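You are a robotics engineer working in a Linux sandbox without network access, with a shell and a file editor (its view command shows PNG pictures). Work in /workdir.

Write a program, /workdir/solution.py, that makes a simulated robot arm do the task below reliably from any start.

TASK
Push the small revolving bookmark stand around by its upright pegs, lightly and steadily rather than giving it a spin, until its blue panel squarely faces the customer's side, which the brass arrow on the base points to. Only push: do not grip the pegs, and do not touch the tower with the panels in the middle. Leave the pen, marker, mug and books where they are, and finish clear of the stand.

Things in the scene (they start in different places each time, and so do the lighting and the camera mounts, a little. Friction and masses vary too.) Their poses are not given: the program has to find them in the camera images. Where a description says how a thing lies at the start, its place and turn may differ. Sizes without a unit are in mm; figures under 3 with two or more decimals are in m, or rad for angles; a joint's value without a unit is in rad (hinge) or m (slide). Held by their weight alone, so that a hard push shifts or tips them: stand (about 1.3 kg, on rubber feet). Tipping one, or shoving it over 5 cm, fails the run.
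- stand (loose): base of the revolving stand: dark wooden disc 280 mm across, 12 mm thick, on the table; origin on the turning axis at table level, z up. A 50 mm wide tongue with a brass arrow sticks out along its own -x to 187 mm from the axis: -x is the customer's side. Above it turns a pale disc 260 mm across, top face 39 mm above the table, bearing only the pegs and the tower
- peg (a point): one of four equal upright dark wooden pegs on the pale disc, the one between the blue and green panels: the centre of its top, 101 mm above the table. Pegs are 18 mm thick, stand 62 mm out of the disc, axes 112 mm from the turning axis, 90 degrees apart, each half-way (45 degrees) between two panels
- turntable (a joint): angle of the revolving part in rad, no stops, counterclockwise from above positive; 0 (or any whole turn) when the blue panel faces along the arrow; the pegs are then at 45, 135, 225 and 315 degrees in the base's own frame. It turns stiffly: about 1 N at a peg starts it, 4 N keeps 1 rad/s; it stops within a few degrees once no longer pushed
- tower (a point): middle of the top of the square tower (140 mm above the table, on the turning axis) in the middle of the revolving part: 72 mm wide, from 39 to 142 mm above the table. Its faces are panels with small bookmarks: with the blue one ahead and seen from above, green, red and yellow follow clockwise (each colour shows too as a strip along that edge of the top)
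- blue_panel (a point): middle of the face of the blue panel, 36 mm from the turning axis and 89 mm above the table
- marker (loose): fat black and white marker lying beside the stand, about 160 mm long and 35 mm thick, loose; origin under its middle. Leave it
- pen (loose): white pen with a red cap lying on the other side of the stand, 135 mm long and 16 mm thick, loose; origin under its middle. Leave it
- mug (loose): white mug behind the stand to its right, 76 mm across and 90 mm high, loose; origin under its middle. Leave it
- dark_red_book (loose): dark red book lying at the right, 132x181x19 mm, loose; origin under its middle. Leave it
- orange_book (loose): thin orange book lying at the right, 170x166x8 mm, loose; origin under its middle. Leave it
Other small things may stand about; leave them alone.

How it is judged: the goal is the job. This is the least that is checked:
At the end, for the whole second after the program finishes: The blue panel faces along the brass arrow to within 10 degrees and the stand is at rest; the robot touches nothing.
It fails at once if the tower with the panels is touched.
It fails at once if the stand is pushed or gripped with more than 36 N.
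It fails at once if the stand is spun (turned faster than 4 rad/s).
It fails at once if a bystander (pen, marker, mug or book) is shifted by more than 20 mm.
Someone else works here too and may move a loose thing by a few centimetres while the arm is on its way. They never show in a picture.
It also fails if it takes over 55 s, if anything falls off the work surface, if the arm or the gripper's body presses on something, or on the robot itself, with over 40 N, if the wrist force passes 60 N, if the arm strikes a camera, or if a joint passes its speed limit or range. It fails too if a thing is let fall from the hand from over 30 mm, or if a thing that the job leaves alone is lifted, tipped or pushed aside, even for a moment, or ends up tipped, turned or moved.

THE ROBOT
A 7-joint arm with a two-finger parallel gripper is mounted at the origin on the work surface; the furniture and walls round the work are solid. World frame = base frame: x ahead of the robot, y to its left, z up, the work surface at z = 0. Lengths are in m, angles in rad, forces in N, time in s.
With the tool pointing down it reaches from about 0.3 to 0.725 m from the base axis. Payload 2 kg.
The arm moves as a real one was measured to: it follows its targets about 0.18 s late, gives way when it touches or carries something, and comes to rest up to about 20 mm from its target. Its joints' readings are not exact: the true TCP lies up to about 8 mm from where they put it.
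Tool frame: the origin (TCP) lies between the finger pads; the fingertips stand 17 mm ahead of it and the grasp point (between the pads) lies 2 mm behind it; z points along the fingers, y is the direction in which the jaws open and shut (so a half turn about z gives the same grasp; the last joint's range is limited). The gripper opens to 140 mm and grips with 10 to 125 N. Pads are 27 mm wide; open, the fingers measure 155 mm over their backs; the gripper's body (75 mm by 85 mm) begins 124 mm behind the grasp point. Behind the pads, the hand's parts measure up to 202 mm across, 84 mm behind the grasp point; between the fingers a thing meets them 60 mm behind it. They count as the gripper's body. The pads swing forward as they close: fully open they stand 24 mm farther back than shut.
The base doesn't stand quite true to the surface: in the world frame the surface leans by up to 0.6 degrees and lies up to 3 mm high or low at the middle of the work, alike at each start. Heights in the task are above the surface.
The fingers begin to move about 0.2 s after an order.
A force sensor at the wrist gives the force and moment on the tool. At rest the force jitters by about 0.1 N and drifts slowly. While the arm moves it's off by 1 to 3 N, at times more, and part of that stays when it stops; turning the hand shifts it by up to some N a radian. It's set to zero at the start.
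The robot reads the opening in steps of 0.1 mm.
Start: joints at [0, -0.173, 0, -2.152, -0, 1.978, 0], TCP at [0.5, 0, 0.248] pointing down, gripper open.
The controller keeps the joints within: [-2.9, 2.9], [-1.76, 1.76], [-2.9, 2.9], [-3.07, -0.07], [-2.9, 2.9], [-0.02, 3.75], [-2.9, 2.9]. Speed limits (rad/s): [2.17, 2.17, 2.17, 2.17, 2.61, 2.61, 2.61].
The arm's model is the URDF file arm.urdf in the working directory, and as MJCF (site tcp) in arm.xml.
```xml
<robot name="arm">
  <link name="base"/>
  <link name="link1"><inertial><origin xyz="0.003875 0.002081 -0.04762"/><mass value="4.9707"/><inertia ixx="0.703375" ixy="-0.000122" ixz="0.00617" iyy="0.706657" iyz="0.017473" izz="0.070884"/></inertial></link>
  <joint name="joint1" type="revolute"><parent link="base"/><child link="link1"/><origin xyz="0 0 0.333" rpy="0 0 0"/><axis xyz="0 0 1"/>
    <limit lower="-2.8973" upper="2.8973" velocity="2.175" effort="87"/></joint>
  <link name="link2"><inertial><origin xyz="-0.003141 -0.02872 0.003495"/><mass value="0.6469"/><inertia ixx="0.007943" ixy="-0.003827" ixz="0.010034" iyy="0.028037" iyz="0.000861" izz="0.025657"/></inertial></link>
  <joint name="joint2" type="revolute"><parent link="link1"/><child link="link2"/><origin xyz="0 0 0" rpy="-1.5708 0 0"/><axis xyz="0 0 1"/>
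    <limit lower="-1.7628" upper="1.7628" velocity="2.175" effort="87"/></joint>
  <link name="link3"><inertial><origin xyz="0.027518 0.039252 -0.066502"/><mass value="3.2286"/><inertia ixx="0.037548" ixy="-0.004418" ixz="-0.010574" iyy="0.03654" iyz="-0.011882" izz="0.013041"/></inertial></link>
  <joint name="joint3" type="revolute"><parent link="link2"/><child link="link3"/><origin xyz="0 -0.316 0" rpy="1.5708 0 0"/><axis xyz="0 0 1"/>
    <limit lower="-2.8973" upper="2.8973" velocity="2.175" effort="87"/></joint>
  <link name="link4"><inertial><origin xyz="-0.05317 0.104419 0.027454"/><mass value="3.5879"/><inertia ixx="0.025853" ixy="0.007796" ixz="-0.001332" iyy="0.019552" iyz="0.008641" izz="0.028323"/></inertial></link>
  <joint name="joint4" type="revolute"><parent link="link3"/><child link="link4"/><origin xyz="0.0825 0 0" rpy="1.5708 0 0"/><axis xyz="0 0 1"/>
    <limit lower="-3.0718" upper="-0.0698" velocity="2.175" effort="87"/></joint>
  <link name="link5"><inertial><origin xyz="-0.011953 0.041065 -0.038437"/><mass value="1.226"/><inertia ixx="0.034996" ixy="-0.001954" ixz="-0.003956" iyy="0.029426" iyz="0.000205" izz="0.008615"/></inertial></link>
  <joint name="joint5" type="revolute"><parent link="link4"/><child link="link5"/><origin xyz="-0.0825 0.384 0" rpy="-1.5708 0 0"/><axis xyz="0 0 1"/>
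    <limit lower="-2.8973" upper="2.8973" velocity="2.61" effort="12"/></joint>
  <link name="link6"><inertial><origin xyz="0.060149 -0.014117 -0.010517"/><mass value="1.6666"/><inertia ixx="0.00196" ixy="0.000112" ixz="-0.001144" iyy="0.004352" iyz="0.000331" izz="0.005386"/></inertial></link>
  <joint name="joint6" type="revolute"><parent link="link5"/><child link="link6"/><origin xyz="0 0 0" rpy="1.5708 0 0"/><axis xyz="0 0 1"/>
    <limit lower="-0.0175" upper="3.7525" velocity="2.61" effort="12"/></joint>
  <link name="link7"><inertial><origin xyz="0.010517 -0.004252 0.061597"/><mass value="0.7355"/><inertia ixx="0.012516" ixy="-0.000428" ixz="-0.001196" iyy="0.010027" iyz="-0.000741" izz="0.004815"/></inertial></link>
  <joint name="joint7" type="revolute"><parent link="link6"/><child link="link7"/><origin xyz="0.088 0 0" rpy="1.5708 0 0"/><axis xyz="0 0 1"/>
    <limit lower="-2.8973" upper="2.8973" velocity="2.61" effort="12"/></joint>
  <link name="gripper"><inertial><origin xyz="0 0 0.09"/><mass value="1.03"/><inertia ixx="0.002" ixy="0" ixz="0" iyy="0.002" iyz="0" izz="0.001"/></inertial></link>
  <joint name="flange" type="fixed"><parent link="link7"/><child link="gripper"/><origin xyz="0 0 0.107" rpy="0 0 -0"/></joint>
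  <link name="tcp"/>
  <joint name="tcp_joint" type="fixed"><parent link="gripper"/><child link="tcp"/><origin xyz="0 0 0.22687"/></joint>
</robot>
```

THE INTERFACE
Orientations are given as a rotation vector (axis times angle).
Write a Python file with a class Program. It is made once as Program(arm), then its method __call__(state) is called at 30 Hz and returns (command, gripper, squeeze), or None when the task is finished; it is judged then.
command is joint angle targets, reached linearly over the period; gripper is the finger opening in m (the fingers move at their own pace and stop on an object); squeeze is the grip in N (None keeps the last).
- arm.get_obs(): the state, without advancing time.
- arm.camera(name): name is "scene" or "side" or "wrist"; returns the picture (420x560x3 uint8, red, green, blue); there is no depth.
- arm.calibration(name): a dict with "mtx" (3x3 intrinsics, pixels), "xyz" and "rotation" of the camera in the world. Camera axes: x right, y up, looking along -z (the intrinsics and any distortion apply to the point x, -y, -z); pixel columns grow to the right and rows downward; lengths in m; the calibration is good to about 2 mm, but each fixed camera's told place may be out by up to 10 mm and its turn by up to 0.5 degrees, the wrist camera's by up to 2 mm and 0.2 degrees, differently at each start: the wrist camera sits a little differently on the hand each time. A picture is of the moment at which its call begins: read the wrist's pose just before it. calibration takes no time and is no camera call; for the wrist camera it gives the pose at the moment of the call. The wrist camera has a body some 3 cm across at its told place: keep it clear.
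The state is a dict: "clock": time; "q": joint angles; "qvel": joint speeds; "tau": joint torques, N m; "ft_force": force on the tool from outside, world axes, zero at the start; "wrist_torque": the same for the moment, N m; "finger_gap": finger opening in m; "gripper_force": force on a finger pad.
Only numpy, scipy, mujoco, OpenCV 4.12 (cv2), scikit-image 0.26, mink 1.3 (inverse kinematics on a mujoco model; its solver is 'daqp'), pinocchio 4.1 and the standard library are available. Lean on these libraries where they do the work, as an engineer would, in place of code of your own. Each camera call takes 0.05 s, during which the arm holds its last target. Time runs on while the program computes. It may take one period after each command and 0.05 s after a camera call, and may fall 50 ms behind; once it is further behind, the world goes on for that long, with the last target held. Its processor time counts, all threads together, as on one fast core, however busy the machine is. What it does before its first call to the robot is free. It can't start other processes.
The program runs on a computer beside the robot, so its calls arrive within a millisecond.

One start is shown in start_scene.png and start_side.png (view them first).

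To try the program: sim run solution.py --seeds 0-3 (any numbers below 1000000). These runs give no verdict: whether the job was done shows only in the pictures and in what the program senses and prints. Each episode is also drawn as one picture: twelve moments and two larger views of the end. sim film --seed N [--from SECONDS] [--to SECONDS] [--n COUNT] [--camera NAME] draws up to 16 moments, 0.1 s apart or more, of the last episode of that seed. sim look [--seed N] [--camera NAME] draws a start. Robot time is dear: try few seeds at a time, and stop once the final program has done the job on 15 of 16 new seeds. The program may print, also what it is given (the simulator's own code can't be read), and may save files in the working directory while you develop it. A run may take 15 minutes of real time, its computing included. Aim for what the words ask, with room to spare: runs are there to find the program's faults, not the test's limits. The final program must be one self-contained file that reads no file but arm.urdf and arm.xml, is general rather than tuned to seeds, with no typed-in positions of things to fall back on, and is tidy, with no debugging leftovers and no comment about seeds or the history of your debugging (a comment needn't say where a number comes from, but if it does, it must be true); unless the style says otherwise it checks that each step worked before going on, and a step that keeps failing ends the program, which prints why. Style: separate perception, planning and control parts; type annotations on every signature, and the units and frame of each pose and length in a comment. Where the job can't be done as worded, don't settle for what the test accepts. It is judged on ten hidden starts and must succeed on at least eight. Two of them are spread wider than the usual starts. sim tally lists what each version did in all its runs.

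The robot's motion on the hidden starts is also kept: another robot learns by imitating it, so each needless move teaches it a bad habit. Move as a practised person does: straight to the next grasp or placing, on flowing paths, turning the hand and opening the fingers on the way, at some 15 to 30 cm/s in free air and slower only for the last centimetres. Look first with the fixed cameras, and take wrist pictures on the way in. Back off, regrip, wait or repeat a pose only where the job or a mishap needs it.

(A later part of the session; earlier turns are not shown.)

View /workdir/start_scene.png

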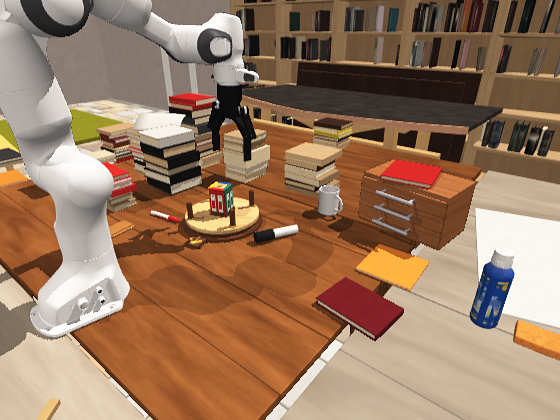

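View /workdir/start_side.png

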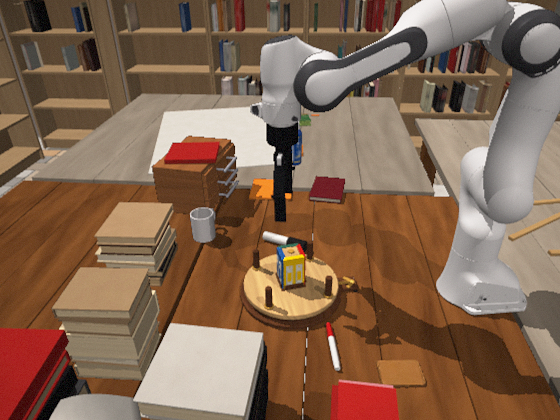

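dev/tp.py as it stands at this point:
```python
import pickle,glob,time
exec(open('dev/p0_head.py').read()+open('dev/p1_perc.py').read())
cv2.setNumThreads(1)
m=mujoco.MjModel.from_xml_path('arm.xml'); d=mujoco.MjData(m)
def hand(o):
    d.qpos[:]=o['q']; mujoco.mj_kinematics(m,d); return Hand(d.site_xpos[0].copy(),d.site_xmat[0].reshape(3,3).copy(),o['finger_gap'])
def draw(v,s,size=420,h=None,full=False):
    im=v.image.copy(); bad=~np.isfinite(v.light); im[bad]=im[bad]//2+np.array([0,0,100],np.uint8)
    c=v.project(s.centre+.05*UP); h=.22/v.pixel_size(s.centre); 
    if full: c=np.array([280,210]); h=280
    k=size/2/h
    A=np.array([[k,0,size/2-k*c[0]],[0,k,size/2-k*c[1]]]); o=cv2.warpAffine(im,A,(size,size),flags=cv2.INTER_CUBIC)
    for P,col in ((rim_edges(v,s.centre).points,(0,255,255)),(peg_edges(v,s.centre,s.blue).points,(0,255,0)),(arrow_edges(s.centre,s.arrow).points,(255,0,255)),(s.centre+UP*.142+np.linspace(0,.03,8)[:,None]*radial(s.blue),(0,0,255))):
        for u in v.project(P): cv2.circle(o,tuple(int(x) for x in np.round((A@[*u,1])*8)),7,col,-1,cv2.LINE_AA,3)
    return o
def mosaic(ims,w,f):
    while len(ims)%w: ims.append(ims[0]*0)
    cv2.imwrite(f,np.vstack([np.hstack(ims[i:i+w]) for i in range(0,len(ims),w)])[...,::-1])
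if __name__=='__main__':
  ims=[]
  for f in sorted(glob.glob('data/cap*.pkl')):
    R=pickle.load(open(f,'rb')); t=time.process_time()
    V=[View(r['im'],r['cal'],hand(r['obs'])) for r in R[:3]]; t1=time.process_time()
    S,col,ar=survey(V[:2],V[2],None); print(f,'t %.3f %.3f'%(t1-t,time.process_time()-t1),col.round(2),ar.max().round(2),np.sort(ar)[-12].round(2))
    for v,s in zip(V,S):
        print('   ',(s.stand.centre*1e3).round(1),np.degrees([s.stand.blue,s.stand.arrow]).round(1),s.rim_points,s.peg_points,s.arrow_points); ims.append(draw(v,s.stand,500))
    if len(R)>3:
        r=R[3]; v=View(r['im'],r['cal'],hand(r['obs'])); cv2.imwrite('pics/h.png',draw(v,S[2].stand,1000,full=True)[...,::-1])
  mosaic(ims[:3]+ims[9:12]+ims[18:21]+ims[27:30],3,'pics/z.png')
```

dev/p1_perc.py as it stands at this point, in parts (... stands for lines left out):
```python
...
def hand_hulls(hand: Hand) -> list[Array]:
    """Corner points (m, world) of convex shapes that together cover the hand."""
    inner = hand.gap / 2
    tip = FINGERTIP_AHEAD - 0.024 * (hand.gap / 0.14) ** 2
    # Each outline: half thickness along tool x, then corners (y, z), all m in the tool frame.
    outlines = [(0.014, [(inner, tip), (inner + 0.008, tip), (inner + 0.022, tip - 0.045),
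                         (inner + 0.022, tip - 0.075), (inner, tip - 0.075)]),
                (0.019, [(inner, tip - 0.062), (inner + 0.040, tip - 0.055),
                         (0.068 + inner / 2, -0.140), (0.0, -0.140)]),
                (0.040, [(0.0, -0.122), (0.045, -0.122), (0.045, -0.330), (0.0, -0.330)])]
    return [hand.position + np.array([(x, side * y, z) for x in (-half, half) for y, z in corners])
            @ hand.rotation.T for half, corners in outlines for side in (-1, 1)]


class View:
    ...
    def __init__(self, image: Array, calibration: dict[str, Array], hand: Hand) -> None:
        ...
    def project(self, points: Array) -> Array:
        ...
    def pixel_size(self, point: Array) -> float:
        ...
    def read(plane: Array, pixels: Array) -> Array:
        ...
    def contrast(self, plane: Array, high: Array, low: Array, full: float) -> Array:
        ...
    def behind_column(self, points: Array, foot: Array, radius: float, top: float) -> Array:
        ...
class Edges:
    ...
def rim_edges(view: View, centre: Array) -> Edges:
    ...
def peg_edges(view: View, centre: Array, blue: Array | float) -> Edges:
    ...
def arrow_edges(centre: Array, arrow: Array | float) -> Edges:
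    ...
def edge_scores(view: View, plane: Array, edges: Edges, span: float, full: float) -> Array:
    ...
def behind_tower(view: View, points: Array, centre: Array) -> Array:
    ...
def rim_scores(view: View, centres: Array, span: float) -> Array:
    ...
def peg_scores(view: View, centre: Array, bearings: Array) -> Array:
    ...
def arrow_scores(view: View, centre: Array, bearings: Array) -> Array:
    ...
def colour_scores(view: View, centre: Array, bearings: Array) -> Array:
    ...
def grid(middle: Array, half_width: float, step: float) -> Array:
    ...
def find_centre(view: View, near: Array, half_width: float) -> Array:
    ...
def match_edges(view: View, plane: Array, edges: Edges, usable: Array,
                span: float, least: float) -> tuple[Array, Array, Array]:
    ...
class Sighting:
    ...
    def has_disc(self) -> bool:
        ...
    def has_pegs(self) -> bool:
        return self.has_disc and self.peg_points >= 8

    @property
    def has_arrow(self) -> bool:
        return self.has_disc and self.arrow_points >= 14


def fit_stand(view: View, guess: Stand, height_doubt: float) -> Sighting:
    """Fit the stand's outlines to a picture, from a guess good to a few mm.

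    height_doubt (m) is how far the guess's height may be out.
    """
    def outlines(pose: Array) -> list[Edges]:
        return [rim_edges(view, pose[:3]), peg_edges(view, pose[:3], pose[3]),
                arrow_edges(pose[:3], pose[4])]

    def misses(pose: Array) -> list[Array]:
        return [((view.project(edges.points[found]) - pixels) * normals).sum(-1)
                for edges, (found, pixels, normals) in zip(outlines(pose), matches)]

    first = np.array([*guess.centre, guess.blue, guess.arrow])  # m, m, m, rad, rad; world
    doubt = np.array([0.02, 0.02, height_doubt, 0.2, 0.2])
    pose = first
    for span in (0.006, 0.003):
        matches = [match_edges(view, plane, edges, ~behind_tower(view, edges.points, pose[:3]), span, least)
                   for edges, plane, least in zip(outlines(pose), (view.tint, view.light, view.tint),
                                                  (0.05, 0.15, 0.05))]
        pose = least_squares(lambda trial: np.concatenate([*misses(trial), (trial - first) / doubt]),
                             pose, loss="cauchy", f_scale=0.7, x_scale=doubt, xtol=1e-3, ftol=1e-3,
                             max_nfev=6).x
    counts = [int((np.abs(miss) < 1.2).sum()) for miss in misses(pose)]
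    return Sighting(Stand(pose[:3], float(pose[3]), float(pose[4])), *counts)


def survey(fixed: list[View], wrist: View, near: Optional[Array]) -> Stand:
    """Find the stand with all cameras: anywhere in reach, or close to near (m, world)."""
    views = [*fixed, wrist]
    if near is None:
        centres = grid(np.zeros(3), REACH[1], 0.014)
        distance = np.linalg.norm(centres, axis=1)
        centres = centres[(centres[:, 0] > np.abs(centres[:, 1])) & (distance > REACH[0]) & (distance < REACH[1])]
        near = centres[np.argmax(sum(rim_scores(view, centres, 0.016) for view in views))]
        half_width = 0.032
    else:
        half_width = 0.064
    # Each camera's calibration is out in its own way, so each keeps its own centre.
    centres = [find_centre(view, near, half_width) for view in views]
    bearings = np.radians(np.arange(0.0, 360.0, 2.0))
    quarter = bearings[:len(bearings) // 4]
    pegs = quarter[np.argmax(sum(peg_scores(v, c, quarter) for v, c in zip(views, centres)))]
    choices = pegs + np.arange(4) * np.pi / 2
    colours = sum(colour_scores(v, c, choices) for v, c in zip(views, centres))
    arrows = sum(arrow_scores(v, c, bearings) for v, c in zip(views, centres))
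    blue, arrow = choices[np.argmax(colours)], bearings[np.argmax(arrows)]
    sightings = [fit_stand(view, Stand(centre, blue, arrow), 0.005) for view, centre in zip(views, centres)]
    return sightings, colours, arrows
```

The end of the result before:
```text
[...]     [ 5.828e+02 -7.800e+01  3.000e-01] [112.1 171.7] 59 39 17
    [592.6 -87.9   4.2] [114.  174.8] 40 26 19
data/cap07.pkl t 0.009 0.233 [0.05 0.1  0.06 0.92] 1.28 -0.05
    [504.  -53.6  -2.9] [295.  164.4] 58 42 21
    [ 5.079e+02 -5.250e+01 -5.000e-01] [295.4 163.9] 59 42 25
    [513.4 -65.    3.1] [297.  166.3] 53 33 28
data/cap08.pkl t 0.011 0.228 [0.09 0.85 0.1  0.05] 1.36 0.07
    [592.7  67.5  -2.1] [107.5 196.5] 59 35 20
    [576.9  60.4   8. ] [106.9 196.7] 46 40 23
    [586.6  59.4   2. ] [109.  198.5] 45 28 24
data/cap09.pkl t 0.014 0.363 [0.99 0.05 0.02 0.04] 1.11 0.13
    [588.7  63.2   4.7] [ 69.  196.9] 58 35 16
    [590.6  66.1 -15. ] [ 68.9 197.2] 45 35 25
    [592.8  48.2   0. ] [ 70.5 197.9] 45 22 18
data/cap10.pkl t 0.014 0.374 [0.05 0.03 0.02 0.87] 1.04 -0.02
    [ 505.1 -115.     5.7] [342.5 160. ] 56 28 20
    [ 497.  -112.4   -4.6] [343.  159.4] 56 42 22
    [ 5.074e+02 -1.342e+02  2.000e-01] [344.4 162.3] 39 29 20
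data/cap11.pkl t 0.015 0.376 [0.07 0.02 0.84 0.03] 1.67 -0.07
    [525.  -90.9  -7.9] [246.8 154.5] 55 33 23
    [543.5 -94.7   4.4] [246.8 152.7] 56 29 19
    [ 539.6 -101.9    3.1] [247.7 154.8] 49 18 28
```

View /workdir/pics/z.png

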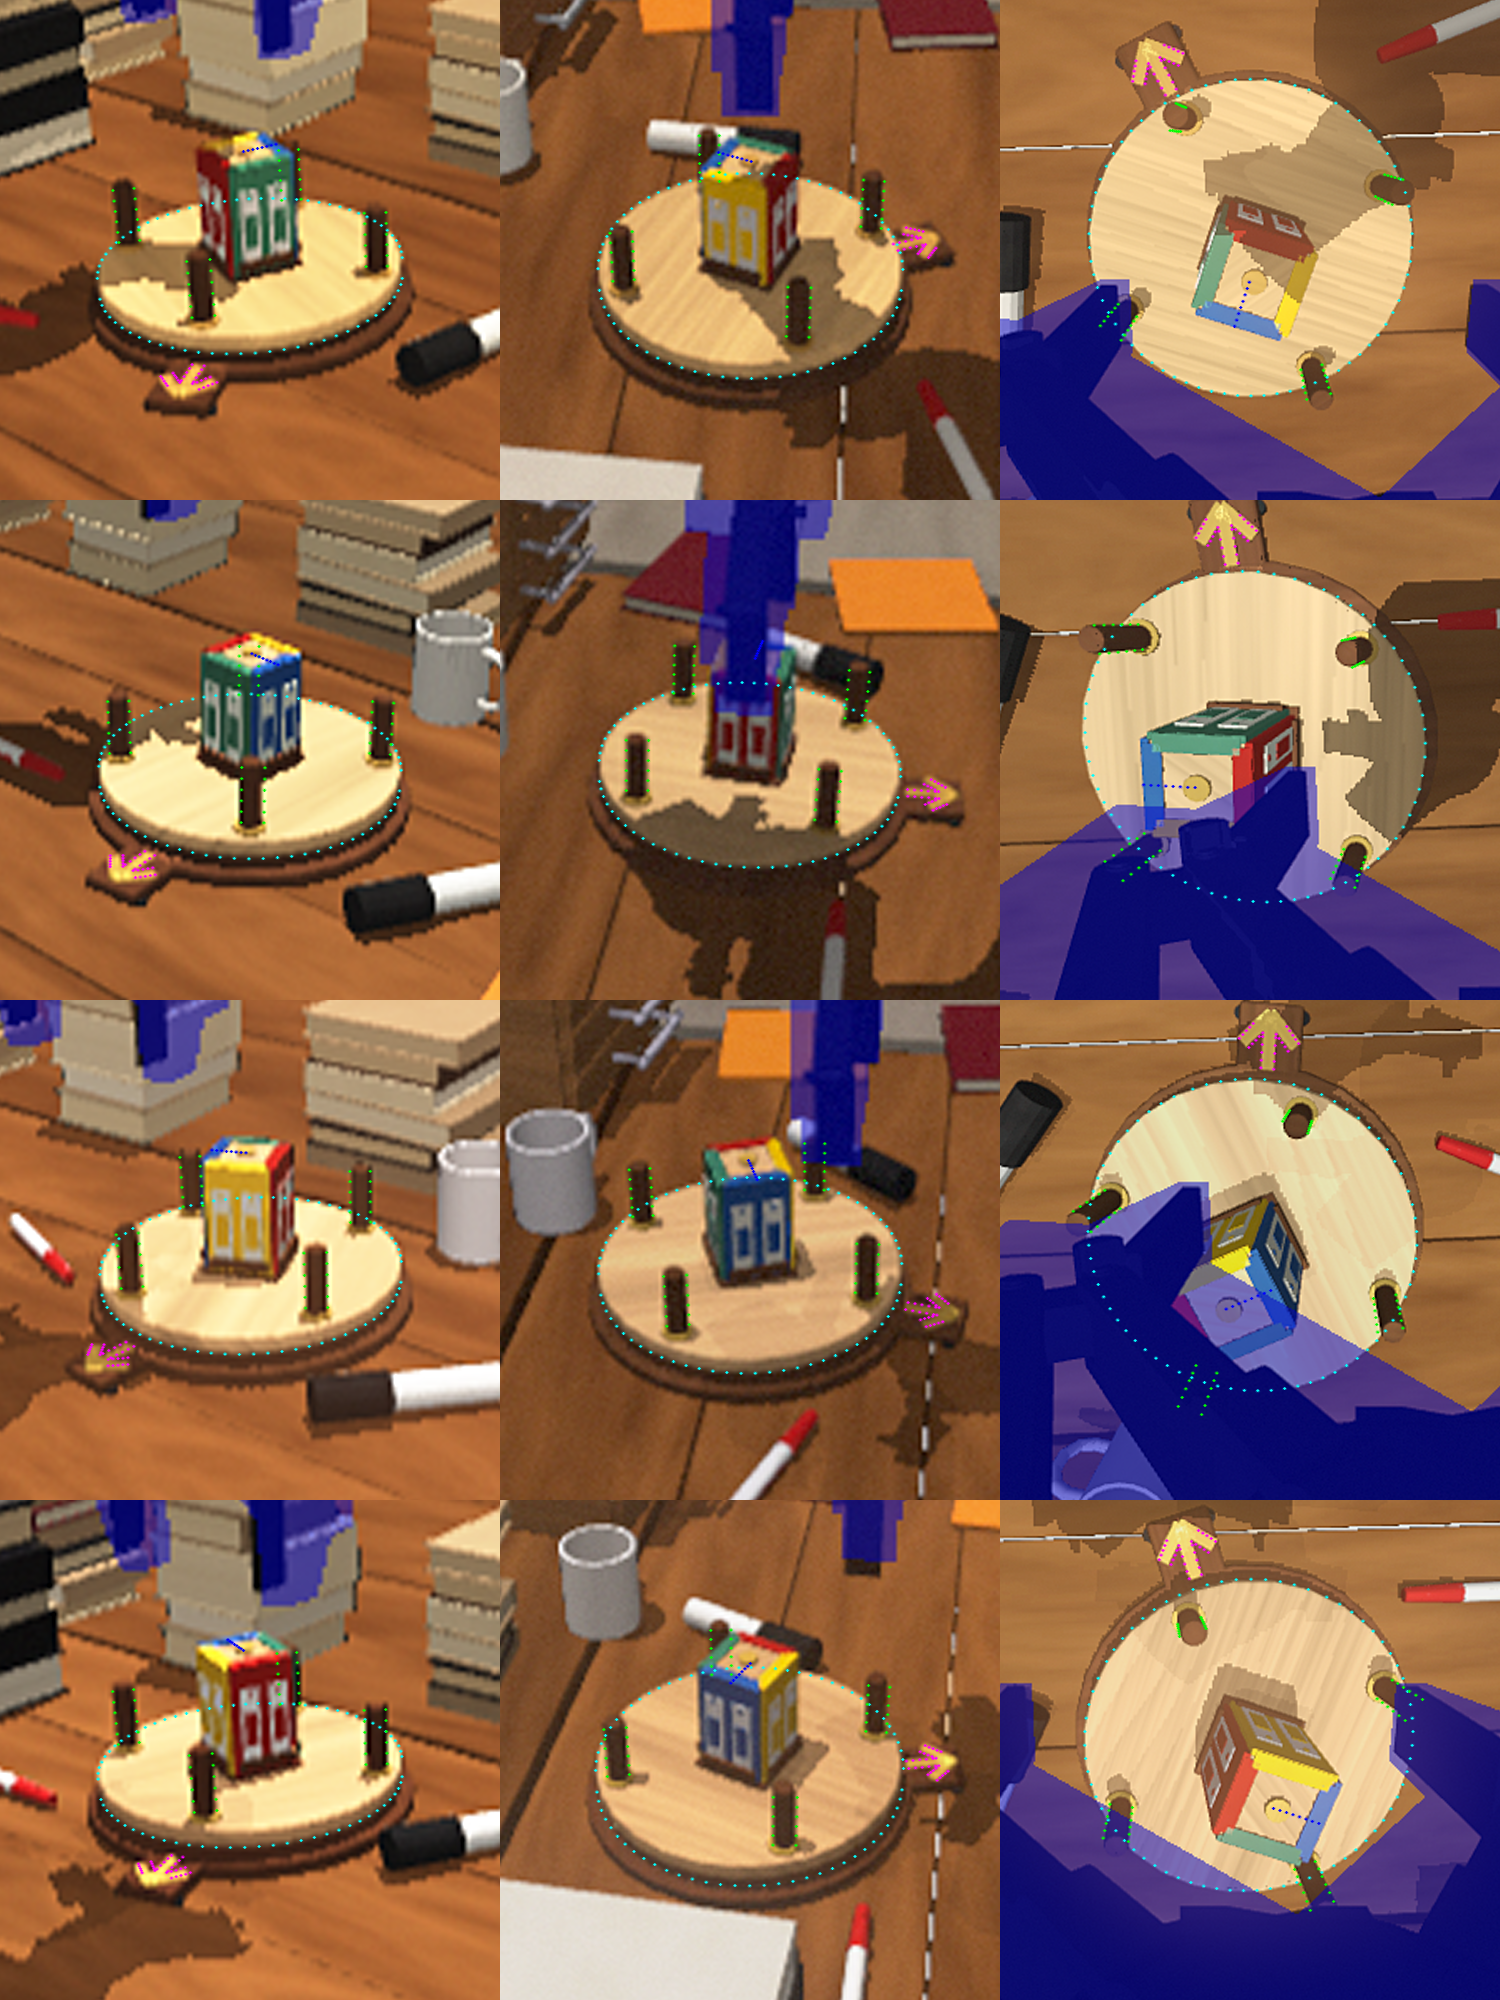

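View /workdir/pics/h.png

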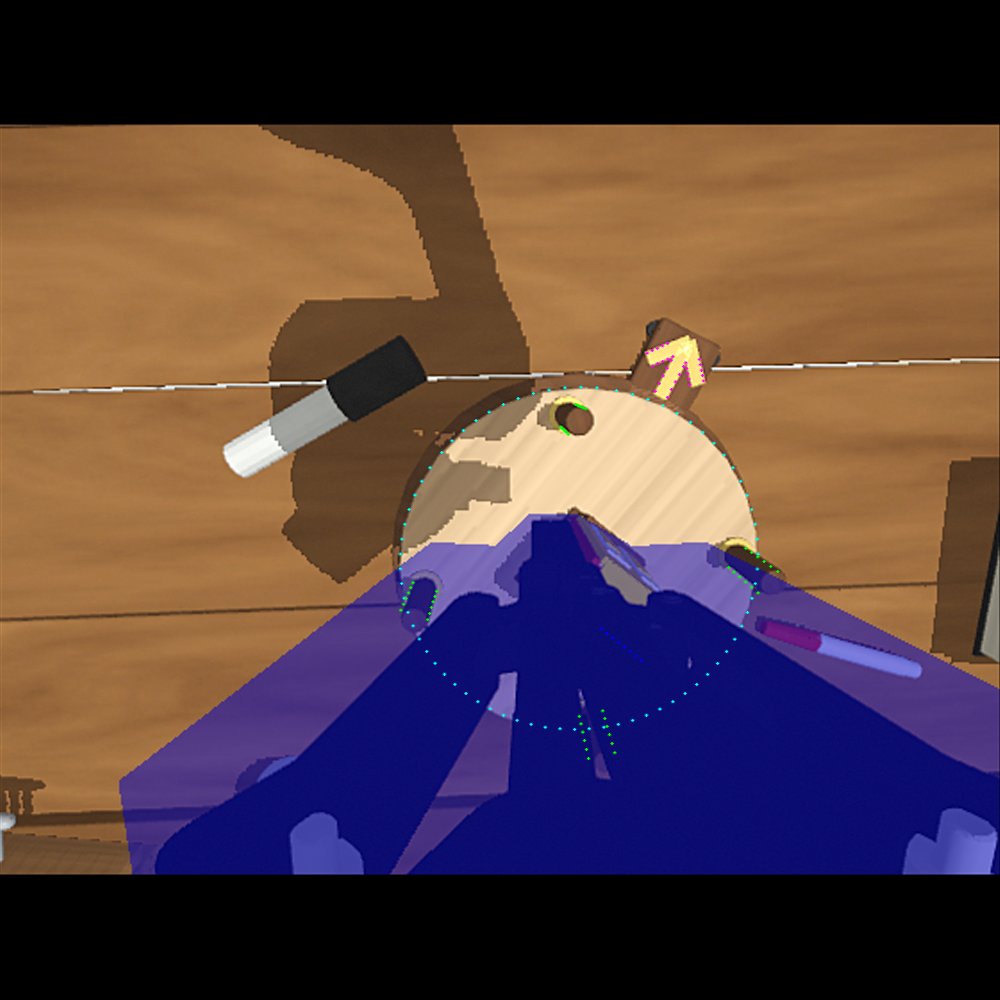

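```bash
cd /workdir; cat > dev/fing.py <<'E'
exec(open('dev/tp.py').read().split("if __name__")[0])
R=pickle.load(open('data/cap01.pkl','rb')); out=[]
for r in (R[2],R[3]):
    h=hand(r['obs']); v=View(r['im'],r['cal'],h); print(h.rotation.round(2),(v.origin-h.position)@h.rotation)
    ys=np.arange(-450,450)*.00025; zs=np.arange(-600,120)*.00025
    Z,Y=np.meshgrid(zs,ys,indexing='ij'); x=np.sign(((v.origin-h.position)@h.rotation)[0])*.0135
    u=v.project(h.position+np.dstack([Y*0+x,Y,Z])@h.rotation.T).astype(np.float32)
    im=cv2.remap(r['im'],u,None,cv2.INTER_CUBIC); im=(255*(im/255)**.5).astype(np.uint8); im[::40,::4]=255; im[::4,10::40]=255; im[600]=(255,0,0); im[:,450]=(255,0,0); out.append(im)
mosaic(out,2,'pics/h.png')
E
python dev/fing.py
```

View /workdir/pics/h.png

```text
[[ 1.   -0.   -0.01]
 [-0.   -1.   -0.  ]
 [-0.01  0.   -1.  ]] [-0.07164168  0.01858155 -0.20655129]
[[ 1.    0.   -0.01]
 [ 0.   -1.    0.  ]
 [-0.01 -0.   -1.  ]] [-0.07164232  0.01858306 -0.20655649]
```

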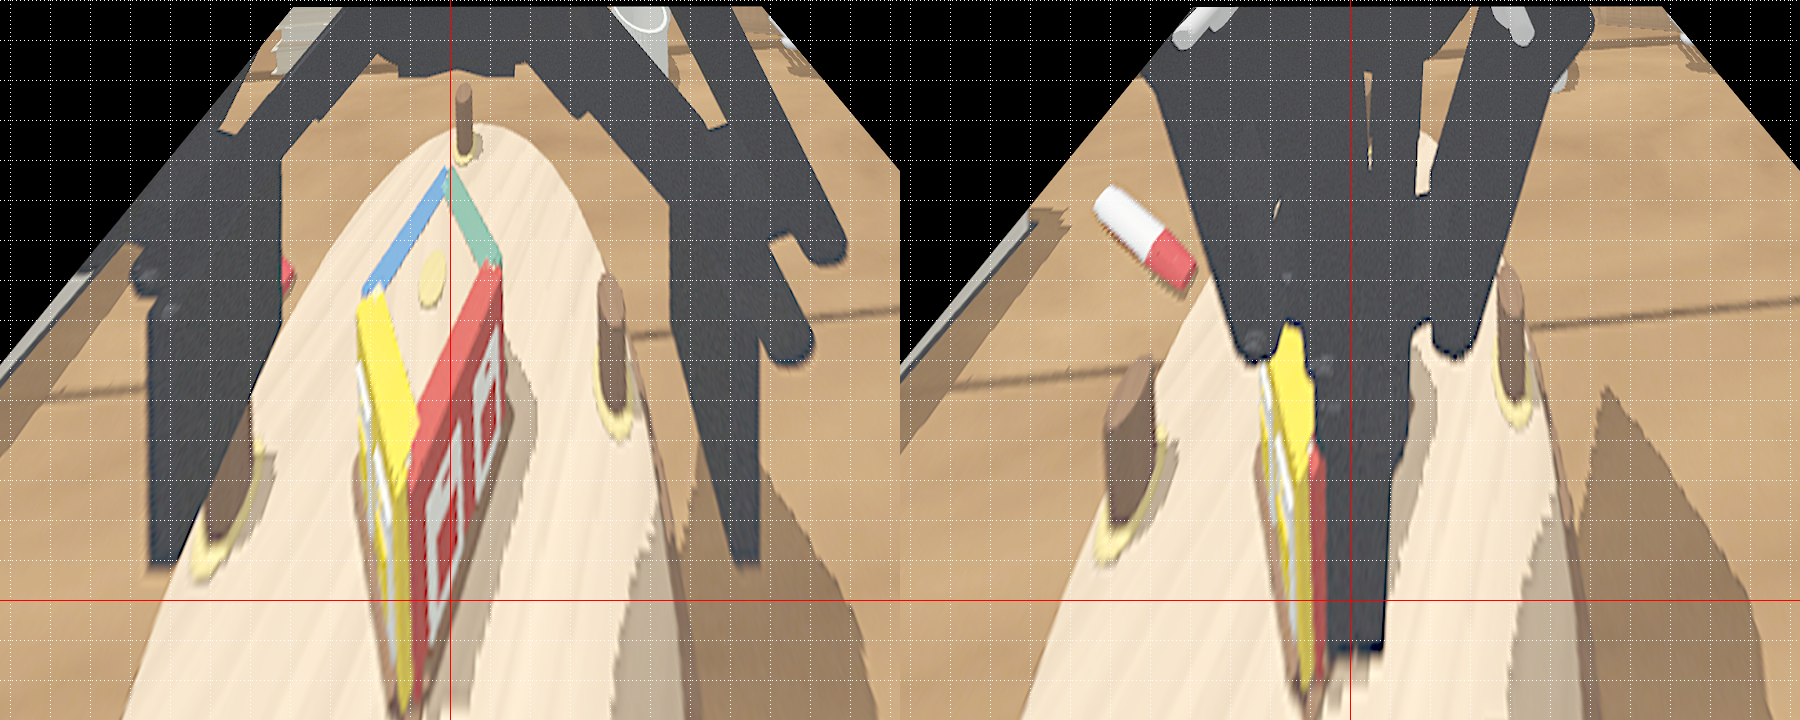

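```bash
cd /workdir; python - <<'E'
s=open('dev/p1_perc.py').read()
a=s.index("    outlines = [(0.014"); b=s.index("    return [hand.position")
s=s[:a]+'''    outlines = [(0.0135, [(inner, tip), (inner + 0.008, tip), (inner + 0.014, tip - 0.058),
                          (inner + 0.015, tip - 0.090), (inner, tip - 0.090)]),
                (0.0140, [(inner, tip - 0.085), (inner + 0.032, tip - 0.074),
                          (0.054 + inner / 3, -0.135), (0.0, -0.135)]),
                (0.0375, [(0.0, -0.126), (0.043, -0.126), (0.043, -0.190), (0.0, -0.190)])]
'''+s[b:]
a=s.index("def fit_stand")
s=s[:a]+'''def fit_stand(view: View, guess: Stand, height_doubt: float) -> Sighting:
    """Fit the stand's outlines to a picture, from a guess good to a few mm.

    height_doubt (m) is how far the guess's height may be out.
    """
    def misses(step: Array) -> list[Array]:
        """Pixels from each outline's points to their edges, after a change of the pose."""
        result = []
        for (arms, pixels, normals), turn in zip(matches, (0.0, step[3], step[4])):
            moved = pose[:3] + step[:3] + arms @ np.array([radial(turn), tangential(turn), UP])
            result.append(((view.project(moved) - pixels) * normals).sum(-1))
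        return result

    first = np.array([*guess.centre, guess.blue, guess.arrow])  # m, m, m, rad, rad; world
    doubt = np.array([0.02, 0.02, height_doubt, 0.2, 0.2])
    pose, change = first, np.zeros(5)
    for span in (0.006, 0.003):
        pose = pose + change
        centre, matches = pose[:3], []
        for edges, plane, least in ((rim_edges(view, centre), view.tint, 0.05),
                                    (peg_edges(view, centre, pose[3]), view.light, 0.15),
                                    (arrow_edges(centre, pose[4]), view.tint, 0.05)):
            usable = ~behind_tower(view, edges.points, centre)
            found, pixels, normals = match_edges(view, plane, edges, usable, span, least)
            matches.append((edges.points[found] - centre, pixels, normals))
        change = least_squares(
            lambda step: np.concatenate([*misses(step), (pose + step - first) / doubt]),
            np.zeros(5), loss="cauchy", f_scale=0.7, x_scale=doubt, ftol=1e-3, max_nfev=8).x
    counts = [int((np.abs(miss) < 1.2).sum()) for miss in misses(change)]
    pose = pose + change
    return Sighting(Stand(pose[:3], float(pose[3]), float(pose[4])), *counts)


def track(wrist: View, expected: Stand) -> Sighting:
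    """Find the stand again in a wrist picture, even if it was moved by some centimetres."""
    centre = find_centre(wrist, expected.centre, 0.064)
    turns = np.radians(np.arange(-40.0, 41.0, 2.0))
    blue = expected.blue + turns[np.argmax(peg_scores(wrist, centre, expected.blue + turns))]
    scores = arrow_scores(wrist, centre, expected.arrow + turns)
    arrow = expected.arrow + (turns[np.argmax(scores)] if scores.max() > 0.3 else 0.0)
    return fit_stand(wrist, Stand(centre, blue, arrow), 0.002)


def survey(fixed: list[View], wrist: View, near: Optional[Array]) -> Stand:
    """Find the stand with all cameras: anywhere in reach, or close to near (m, world)."""
    views = [wrist, *fixed]
    if near is None:
        centres = grid(np.zeros(3), REACH[1], 0.016)
        distance = np.linalg.norm(centres, axis=1)
        centres = centres[(centres[:, 0] > np.abs(centres[:, 1])) & (distance > REACH[0]) & (distance < REACH[1])]
        near = centres[np.argmax(sum(rim_scores(view, centres, 0.016) for view in views))]
        half_width = 0.032
    else:
        half_width = 0.064
    # Each camera's calibration is out in its own way, so each keeps its own centre.
    centres = [find_centre(view, near, half_width) for view in views]
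    bearings = np.radians(np.arange(0.0, 360.0, 2.0))
    quarter = bearings[:len(bearings) // 4]
    pegs = quarter[np.argmax(sum(peg_scores(v, c, quarter) for v, c in zip(views, centres)))]
    choices = pegs + np.arange(4) * np.pi / 2
    colours = sum(colour_scores(v, c, choices) for v, c in zip(views, centres))
    arrows = sum(arrow_scores(v, c, bearings) for v, c in zip(views, centres))
    blue, arrow = choices[np.argmax(colours)], bearings[np.argmax(arrows)]
    sightings = [fit_stand(view, Stand(centre, blue, arrow), 0.005) for view, centre in zip(views, centres)]
    complete = [seen.stand for seen in sightings if seen.has_pegs and seen.has_arrow]
    if not complete:
        raise StepFailed("no camera shows the stand's disc, pegs and arrow together")
    if colours.max() < 2 * np.sort(colours)[-2] + 0.05:
        raise StepFailed("cannot tell which panel is the blue one")
    # The wrist camera shares the arm's own errors, so it places the stand best for the hand.
    stand = next(seen.stand for seen in sightings if seen.has_pegs)
    return replace(stand, arrow=stand.blue + float(np.median([s.arrow - s.blue for s in complete])))


'''
open('dev/p1_perc.py','w').write(s)
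E
cat > dev/p2_plan.py <<'E'
# ======================================================================================
# Planning
# ======================================================================================

PUSH_HEIGHT = 0.068 + FINGERTIP_AHEAD  # m, TCP above the table: fingertips half-way up a peg
CLEAR_HEIGHT = TOWER_TOP + 0.060 + FINGERTIP_AHEAD  # m, TCP above the table
CONTACT_ANGLE = 0.16  # rad about the turning axis from the TCP to the peg it pushes
ENTRY_ANGLE = 0.55  # rad behind the peg at which the fingers come down
TRAVEL_SPEED = 0.28  # m/s, peak in free air
YAW_SPEED = 1.6  # rad/s, peak turning of the hand in free air
TOUCH_RATE = 0.35  # rad/s about the turning axis as the fingers meet the peg
PUSH_RATE = 0.65  # rad/s while pushing
ARC_ACCELERATION = 1.0  # rad/s^2
WRIST_RANGE = 2.7  # rad either way that a plan may ask of the last joint


@dataclass(frozen=True)
class Pose:
    """A pose of the hand, pointing down."""

    position: Array  # m, world: the TCP
    facing: float  # rad in (0, 2 pi), world bearing of the hand's camera side (tool -x)

    @property
    def rotation(self) -> Array:
        """3x3, tool frame to world."""
        return np.column_stack([-radial(self.facing), tangential(self.facing), -UP])


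def ease(fraction: float) -> float:
    """Minimum-jerk progress from 0 to 1; its peak rate is 1.875."""
    x = min(max(fraction, 0.0), 1.0)
    return x ** 3 * (10 - 15 * x + 6 * x * x)


class Follower:
    """A value that glides, critically damped, after a target that may jump."""

    def __init__(self, value: Array | float, time_constant: float) -> None:
        self.value = self._stage = value
        self._time_constant = time_constant  # s

    def step(self, target: Array | float, dt: float) -> Array | float:
        """Advance by dt (s)."""
        gain = 1.0 - np.exp(-dt / self._time_constant)
        self._stage = self._stage + gain * (target - self._stage)
        self.value = self.value + gain * (self._stage - self.value)
        return self.value


def choose_peg(stand: Stand) -> float:
    """World bearing (rad, about pi) of the peg whose arc lies best on the robot's side."""
    near_side = np.pi + np.arctan2(stand.centre[1], stand.centre[0])

    def cost(peg: float) -> float:
        arc = np.linspace(peg - np.sign(stand.turn_left) * ENTRY_ANGLE, peg + stand.turn_left, 24)
        distance = np.linalg.norm((stand.centre + PEG_ORBIT * radial(arc))[:, :2], axis=1)
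        out_of_reach = max(REACH[0] - distance.min(), distance.max() - REACH[1], 0.0)
        wrist = np.abs(arc - near_side)
        return wrist.max() + 0.3 * wrist[0] + 30 * out_of_reach + 10 * (wrist.max() > WRIST_RANGE)

    return float(min(near_side + wrap(stand.blue + PEG_BEARINGS - near_side), key=cost))


class Stroke:
    """One flowing move: across to a gap between pegs, down into it, and round with the peg.

    The backs of the shut fingers stay square to the peg's path, which keeps the hand's
    narrow side towards the tower. The path is laid out about the turning axis, so it
    follows the stand when a new sighting moves it.
    """

    def __init__(self, start: Pose, stand: Stand) -> None:
        self.sense = float(np.sign(stand.turn_left))  # +1 counterclockwise
        self.centre = stand.centre  # m, world
        self.peg = choose_peg(stand)  # rad, world bearing of the peg to push
        self._goal = self.peg + stand.turn_left  # rad, world bearing that the peg must reach
        self._peg_from_blue = self.peg - stand.blue  # rad
        self._contact = CONTACT_ANGLE  # rad
        self._start = start
        self._centre = Follower(self.centre, 0.12)
        self._entry = Follower(self.peg - self.sense * ENTRY_ANGLE, 0.12)
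        self._pace = Follower(1.0, 0.06)
        self._time = self._descent_time = 0.0  # s
        self._swept = self._rate = 0.0  # rad, rad/s along the arc
        entry = self.centre + PEG_ORBIT * radial(self._entry.value)
        self._across_duration = 1.875 * max(
            np.linalg.norm((entry - start.position)[:2]) / TRAVEL_SPEED,
            abs(self._entry.value - start.facing) / YAW_SPEED, 0.45)
        self._down_duration = 1.875 * (start.position[2] - PUSH_HEIGHT) / TRAVEL_SPEED + 0.15
        # The fingertips sink to the tower's height only once they are nearly over the gap.
        self._down_delay = max(0.8 * self._across_duration - 0.4 * self._down_duration, 0.0)

    @property
    def stand(self) -> Stand:
        """The stand as the stroke now takes it to be."""
        return Stand(self.centre, self.peg - self._peg_from_blue, self._goal - self._peg_from_blue)

    @property
    def is_down(self) -> bool:
        return self._descent_time >= self._down_delay + self._down_duration

    @property
    def is_complete(self) -> bool:
        return self.is_down and self._left_to_sweep() < 0.004

    def bearing_of(self, position: Array) -> float:
        """World bearing (rad) of a point (m, world) from the axis, unwrapped near the peg's."""
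        offset = position - self.centre
        return self.peg + float(wrap(np.arctan2(offset[1], offset[0]) - self.peg))

    def shortfall(self, position: Array) -> float:
        """How far (rad) the peg is from its goal with the TCP at position (m, world)."""
        return self.sense * (self._goal - self.bearing_of(position)) - self._contact

    def carry_peg(self, position: Array) -> None:
        """Move the expected peg on, as far as fingers at position (m, world) have pushed it."""
        if self.is_down:
            overlap = self._contact - self.sense * (self.peg - self.bearing_of(position))
            self.peg += self.sense * max(overlap, 0.0)

    def correct(self, seen: Sighting, position: Array) -> None:
        """Take in a sighting made with the TCP at position (m, world)."""
        if seen.has_disc:
            self.centre = seen.stand.centre
        if seen.has_arrow:
            self._goal = seen.stand.arrow + self._peg_from_blue
        if seen.has_pegs:
            self.peg = seen.stand.blue + self._peg_from_blue
            lead = self.sense * (self.peg - self.bearing_of(position))
            if self.is_down and lead < 0.3 * CONTACT_ANGLE:
                raise StepFailed("the fingers slipped past the peg")
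            if self._swept > ENTRY_ANGLE + 0.15 and lead < 1.5 * CONTACT_ANGLE:
                self._contact += 0.5 * (lead - self._contact)

    def _bearing(self) -> float:
        """World bearing (rad) of the planned TCP from the turning axis."""
        return self._entry.value + self.sense * self._swept

    def _left_to_sweep(self) -> float:
        """Arc (rad) that the planned TCP has yet to cover."""
        return self.sense * (self._goal - self._bearing()) - self._contact

    def advance(self, dt: float) -> Pose:
        """The pose dt (s) further on."""
        self._time += dt
        centre = self._centre.step(self.centre, dt)
        entry = self.peg - self.sense * ENTRY_ANGLE if not self.is_down else self._entry.value
        self._entry.step(entry, dt)
        # After the stand has been moved, the descent and the arc wait for the hand to catch up.
        astray = np.linalg.norm(centre - self.centre) + PEG_ORBIT * abs(entry - self._entry.value)
        pace = self._pace.step(float(np.clip(2.0 - astray / 0.008, 0.0, 1.0)), dt)
        self._descent_time += pace * dt
        down = (self._descent_time - self._down_delay) / self._down_duration
        if down > 0.6:
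            to_contact = max(ENTRY_ANGLE - CONTACT_ANGLE - 0.05 - self._swept, 0.0)
            beyond = max(self._swept - ENTRY_ANGLE + CONTACT_ANGLE - 0.05, 0.0)
            gentle = np.sqrt(TOUCH_RATE ** 2 + 2 * ARC_ACCELERATION * (to_contact + beyond))
            left = max(self._left_to_sweep(), 0.0)
            braking = min(np.sqrt(ARC_ACCELERATION * left), 6.0 * left)
            self._rate = min(self._rate + 1.5 * ARC_ACCELERATION * dt, pace * PUSH_RATE, gentle, braking)
            self._swept += self._rate * dt
        across = ease(self._time / self._across_duration)
        target = centre + PEG_ORBIT * radial(self._bearing()) + PUSH_HEIGHT * UP
        blend = np.array([across, across, ease(down)])
        return Pose(self._start.position + blend * (target - self._start.position),
                    self._start.facing + across * (self._bearing() - self._start.facing))


class Withdrawal:
    """Ease off the peg and rise clear of the stand."""

    DURATION = 1.1  # s
    BACK_OFF = 0.012  # m

    def __init__(self, start: Pose, sense: float) -> None:
        self._start = start
        self._back = -sense * self.BACK_OFF * tangential(start.facing)  # m, world
        self._rise = max(CLEAR_HEIGHT - start.position[2], 0.0) * UP  # m, world
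        self._time = 0.0  # s

    @property
    def is_complete(self) -> bool:
        return self._time >= self.DURATION

    def advance(self, dt: float) -> Pose:
        """The pose dt (s) further on."""
        self._time += dt
        fraction = self._time / self.DURATION
        shift = ease(2.2 * fraction) * self._back + ease(fraction) * self._rise
        return Pose(self._start.position + shift, self._start.facing)


E
cat > dev/p3_ctrl.py <<'E'
# ======================================================================================
# Control
# ======================================================================================

PERIOD = 1 / 30  # s between commands
CAMERA_TIME = 0.05  # s for which a picture holds up the commands
ARM_LAG = 0.18  # s
SQUEEZE = 20.0  # N, holds the empty fingers shut
FORCE_LIMIT = 15.0  # N at the wrist; turning the stand takes about 3
TOLERANCE = np.radians(4.0)  # rad, blue panel off the arrow
ATTEMPTS = 4
TIME_LIMIT = 42.0  # s after which no new stroke is begun


class Servo:
    """Turns poses into joint targets, and trims away the arm's sag and friction."""

    TRIM_GAIN = 2.0  # 1/s
    TRIM_LIMIT = 0.08  # rad

    def __init__(self, q: Array) -> None:
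        model = mujoco.MjModel.from_xml_path("arm.xml")
        self._measured = mink.Configuration(model, q)
        self._planned = mink.Configuration(model, q)
        self._tool = mink.FrameTask("tcp", "site", position_cost=1.0, orientation_cost=0.5)
        self._elbow = mink.PostureTask(model, cost=[0, 0, 0.1, 0, 0, 0, 0])
        self._elbow.set_target(q)
        self._limits = [mink.ConfigurationLimit(model, min_distance_from_limits=0.04)]
        self._range = model.jnt_range + [0.02, -0.02]  # rad
        self._history: deque[tuple[float, Array]] = deque(maxlen=20)  # s, planned joints (rad)
        self._trim = np.zeros(model.nq)  # rad

    def hand(self, state: State) -> Hand:
        """Where the joint readings put the hand."""
        self._measured.update(state["q"])
        frame = self._measured.get_transform_frame_to_world("tcp", "site")
        return Hand(frame.translation(), frame.rotation().as_matrix(), state["finger_gap"])

    def targets(self, pose: Pose, due: float, state: State) -> Array:
        """Joint targets (rad) for a pose that is planned for the time due (s)."""
        self._tool.set_target(mink.SE3.from_rotation_and_translation(
            mink.SO3.from_matrix(pose.rotation), pose.position))
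        for _ in range(3):
            velocity = mink.solve_ik(self._planned, [self._tool, self._elbow], 1.0, "daqp",
                                     damping=1e-5, limits=self._limits)
            self._planned.integrate_inplace(velocity, 1.0)
        if self._history:
            times, joints = (np.array(column) for column in zip(*self._history))
            expected = [np.interp(state["clock"] - ARM_LAG, times, joint) for joint in joints.T]
            self._trim += self.TRIM_GAIN * min(due - times[-1], 0.1) * (expected - state["q"])
            self._trim = np.clip(self._trim, -self.TRIM_LIMIT, self.TRIM_LIMIT)
        self._history.append((due, self._planned.q))
        return np.clip(self._planned.q + self._trim, *self._range.T)


Steps = Generator[Command, None, None]


class Program:
    """Look, push the stand round in one stroke, withdraw, and check the result."""

    def __init__(self, arm: Any) -> None:
        cv2.setNumThreads(1)
        self._arm = arm
        self._state: State = arm.get_obs()
        self._servo = Servo(self._state["q"])
        hand = self._servo.hand(self._state)
        self._pose = Pose(hand.position, np.pi + np.arctan2(hand.rotation[1, 0], hand.rotation[0, 0]))
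        self._due = self._state["clock"]  # s, the time for which self._pose is planned
        self._steps = self._job()

    def __call__(self, state: State) -> Optional[Command]:
        self._state = state
        try:
            return next(self._steps, None)
        except StepFailed as failure:
            print(f"Stopped: {failure}.")
            return None

    def _job(self) -> Steps:
        stand = yield from self._survey(None)
        for _ in range(ATTEMPTS):
            if abs(stand.turn_left) <= TOLERANCE or self._state["clock"] > TIME_LIMIT:
                break
            stroke = Stroke(self._pose, stand)
            try:
                yield from self._push(stroke)
            except StepFailed as failure:
                print(f"Stroke broken off: {failure}.")
            yield from self._withdraw(stroke.sense)
            stand = yield from self._survey(stroke.centre)
        error = np.degrees(stand.turn_left)
        if abs(stand.turn_left) > TOLERANCE:
            raise StepFailed(f"after repeated strokes the blue panel is still {error:.0f} degrees off")
        print(f"Done: the blue panel is {error:.1f} degrees off the arrow.")

    def _view(self, name: str) -> View:
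        """Take a picture with the named camera."""
        hand = self._servo.hand(self._arm.get_obs())
        calibration = self._arm.calibration(name)
        return View(self._arm.camera(name), calibration, hand)

    def _command(self, advance: Callable[[float], Pose], lead: float = 0.0) -> Command:
        """The next command along a path, running lead (s) ahead of the clock."""
        self._state = self._arm.get_obs()
        due = max(self._state["clock"] + PERIOD + lead, self._due)
        self._pose = advance(min(due - self._due, 3 * PERIOD))
        self._due = due
        return self._servo.targets(self._pose, due, self._state), 0.0, SQUEEZE

    def _hold(self) -> Command:
        """The command that keeps the hand where it is planned to be."""
        return self._command(lambda dt: self._pose)

    def _survey(self, near: Optional[Array]) -> Generator[Command, None, Stand]:
        """Measure the stand with all three cameras; near (m, world) is its last known centre."""
        for tries_left in reversed(range(ATTEMPTS)):
            fixed = [self._view("scene"), self._view("side")]
            wrist = self._view("wrist")
            yield self._hold()
            try:
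                return survey(fixed, wrist, near)
            except StepFailed:
                if not tries_left:
                    raise
                near = None

    def _push(self, stroke: Stroke) -> Steps:
        """Carry out a stroke, correcting it from wrist pictures and watching the force."""
        rest_force = self._state["ft_force"]  # N, world
        last_look = last_seen = self._state["clock"]  # s
        settle_by = np.inf  # s
        while True:
            now = self._state["clock"]
            position = self._servo.hand(self._state).position
            stroke.carry_peg(position)
            if stroke.is_complete:
                settle_by = min(settle_by, now + 0.6)
                if stroke.shortfall(position) < 0.012 or now > settle_by:
                    return
            if np.linalg.norm(self._state["ft_force"] - rest_force) > FORCE_LIMIT:
                raise StepFailed("the fingers met too much resistance")
            if now - last_seen > 2.0:
                raise StepFailed("the wrist camera lost the stand")
            if now - last_look < (0.40 if stroke.is_down else 0.20):
                yield self._command(stroke.advance)
                continue
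            # Running half the camera's time ahead spreads its hold-up evenly over the motion.
            yield self._command(stroke.advance, lead=CAMERA_TIME / 2)
            last_look = self._state["clock"]
            position = self._servo.hand(self._state).position
            seen = track(self._view("wrist"), stroke.stand)
            stroke.correct(seen, position)
            if seen.has_disc:
                last_seen = last_look
            yield self._command(stroke.advance)

    def _withdraw(self, sense: float) -> Steps:
        """Leave the peg that was pushed in the given sense, and come to rest above the stand."""
        path = Withdrawal(self._pose, sense)
        while not path.is_complete:
            yield self._command(path.advance)
        for _ in range(round(ARM_LAG / PERIOD)):
            yield self._hold()
E
cat > dev/logger.py <<'E'


import pickle as _pk, time as _tm, os as _os
_Base=Program; _track=track; _survey=survey; LOG=dict(ticks=[],pics=[],tracks=[],surveys=[])
def track(v,e):
    t=_tm.process_time(); s=_track(v,e)
    LOG['tracks'].append(dict(i=len(LOG['pics'])-1,exp=(e.centre,e.blue,e.arrow),c=s.stand.centre,b=s.stand.blue,a=s.stand.arrow,n=(s.rim_points,s.peg_points,s.arrow_points),cpu=_tm.process_time()-t)); return s
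def survey(f,w,n):
    s=_survey(f,w,n); LOG['surveys'].append(dict(i=len(LOG['pics'])-1,c=s.centre,b=s.blue,a=s.arrow)); print('survey',(s.centre*1e3).round(0),'turn %.1f arrow %.1f'%(np.degrees(s.turn_left),np.degrees(s.arrow))); return s
class _Arm:
    def __init__(s,a): s.a=a
    def get_obs(s): return s.a.get_obs()
    def calibration(s,n): return s.a.calibration(n)
    def camera(s,n):
        o=s.a.get_obs(); c=s.a.calibration(n); im=s.a.camera(n); LOG['pics'].append(dict(name=n,obs=o,cal=c,im=im)); return im
class Program(_Base):
    def __init__(s,arm): super().__init__(_Arm(arm))
    def __call__(s,st):
        r=super().__call__(st)
        LOG['ticks'].append(dict(st=st,cmd=None if r is None else r[0],due=s._due,p=s._pose.position,f=s._pose.facing,qref=s._servo._planned.q,trim=s._servo._trim.copy()))
        if r is None:
            c=LOG['surveys'][0]['c'] if LOG['surveys'] else [0,0]
            n='/workdir/data/run_%d_%d.pkl'%(round(c[0]*1e3),round(c[1]*1e3)); print(n); _pk.dump(LOG,open(n,'wb'))
        return r
E
cat > dev/build.sh <<'E'
cd /workdir; cat dev/p0_head.py dev/p1_perc.py dev/p2_plan.py dev/p3_ctrl.py > solution.py; cat solution.py dev/logger.py > dev/logged.py
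E
sh dev/build.sh; sim run dev/logged.py --seeds 0-1
```

```text
seed 0: ran (12.18 s, 0.05 s of it while the program computed)
  peaks (forces smoothed over 0.04 s; joint_speed as a share of its limit): {'wrist_N': 10.04, 'joint_speed': 0.62}
  printed:
    survey [569.  35.   0.] turn 103.4 arrow 153.9
    survey [566.  35.   0.] turn -4.1 arrow 154.5
    survey [569.  37.   3.] turn -1.3 arrow 153.7
    Done: the blue panel is -1.3 degrees off the arrow.
    /workdir/data/run_569_35.pkl
seed 1: ran (9.58 s, 0.07 s of it while the program computed)
  peaks (forces smoothed over 0.04 s; joint_speed as a share of its limit): {'wrist_N': 6.74, 'joint_speed': 0.81}
  printed:
    survey [514. -22.   1.] turn -133.8 arrow 207.5
    survey [516. -17.   3.] turn 1.2 arrow 206.1
    Done: the blue panel is 1.2 degrees off the arrow.
    /workdir/data/run_514_-22.pkl
seed 0 drawn, picture: /workdir/pics/film_14_0.png
seed 1 drawn, picture: /workdir/pics/film_14_1.png
2 run
```

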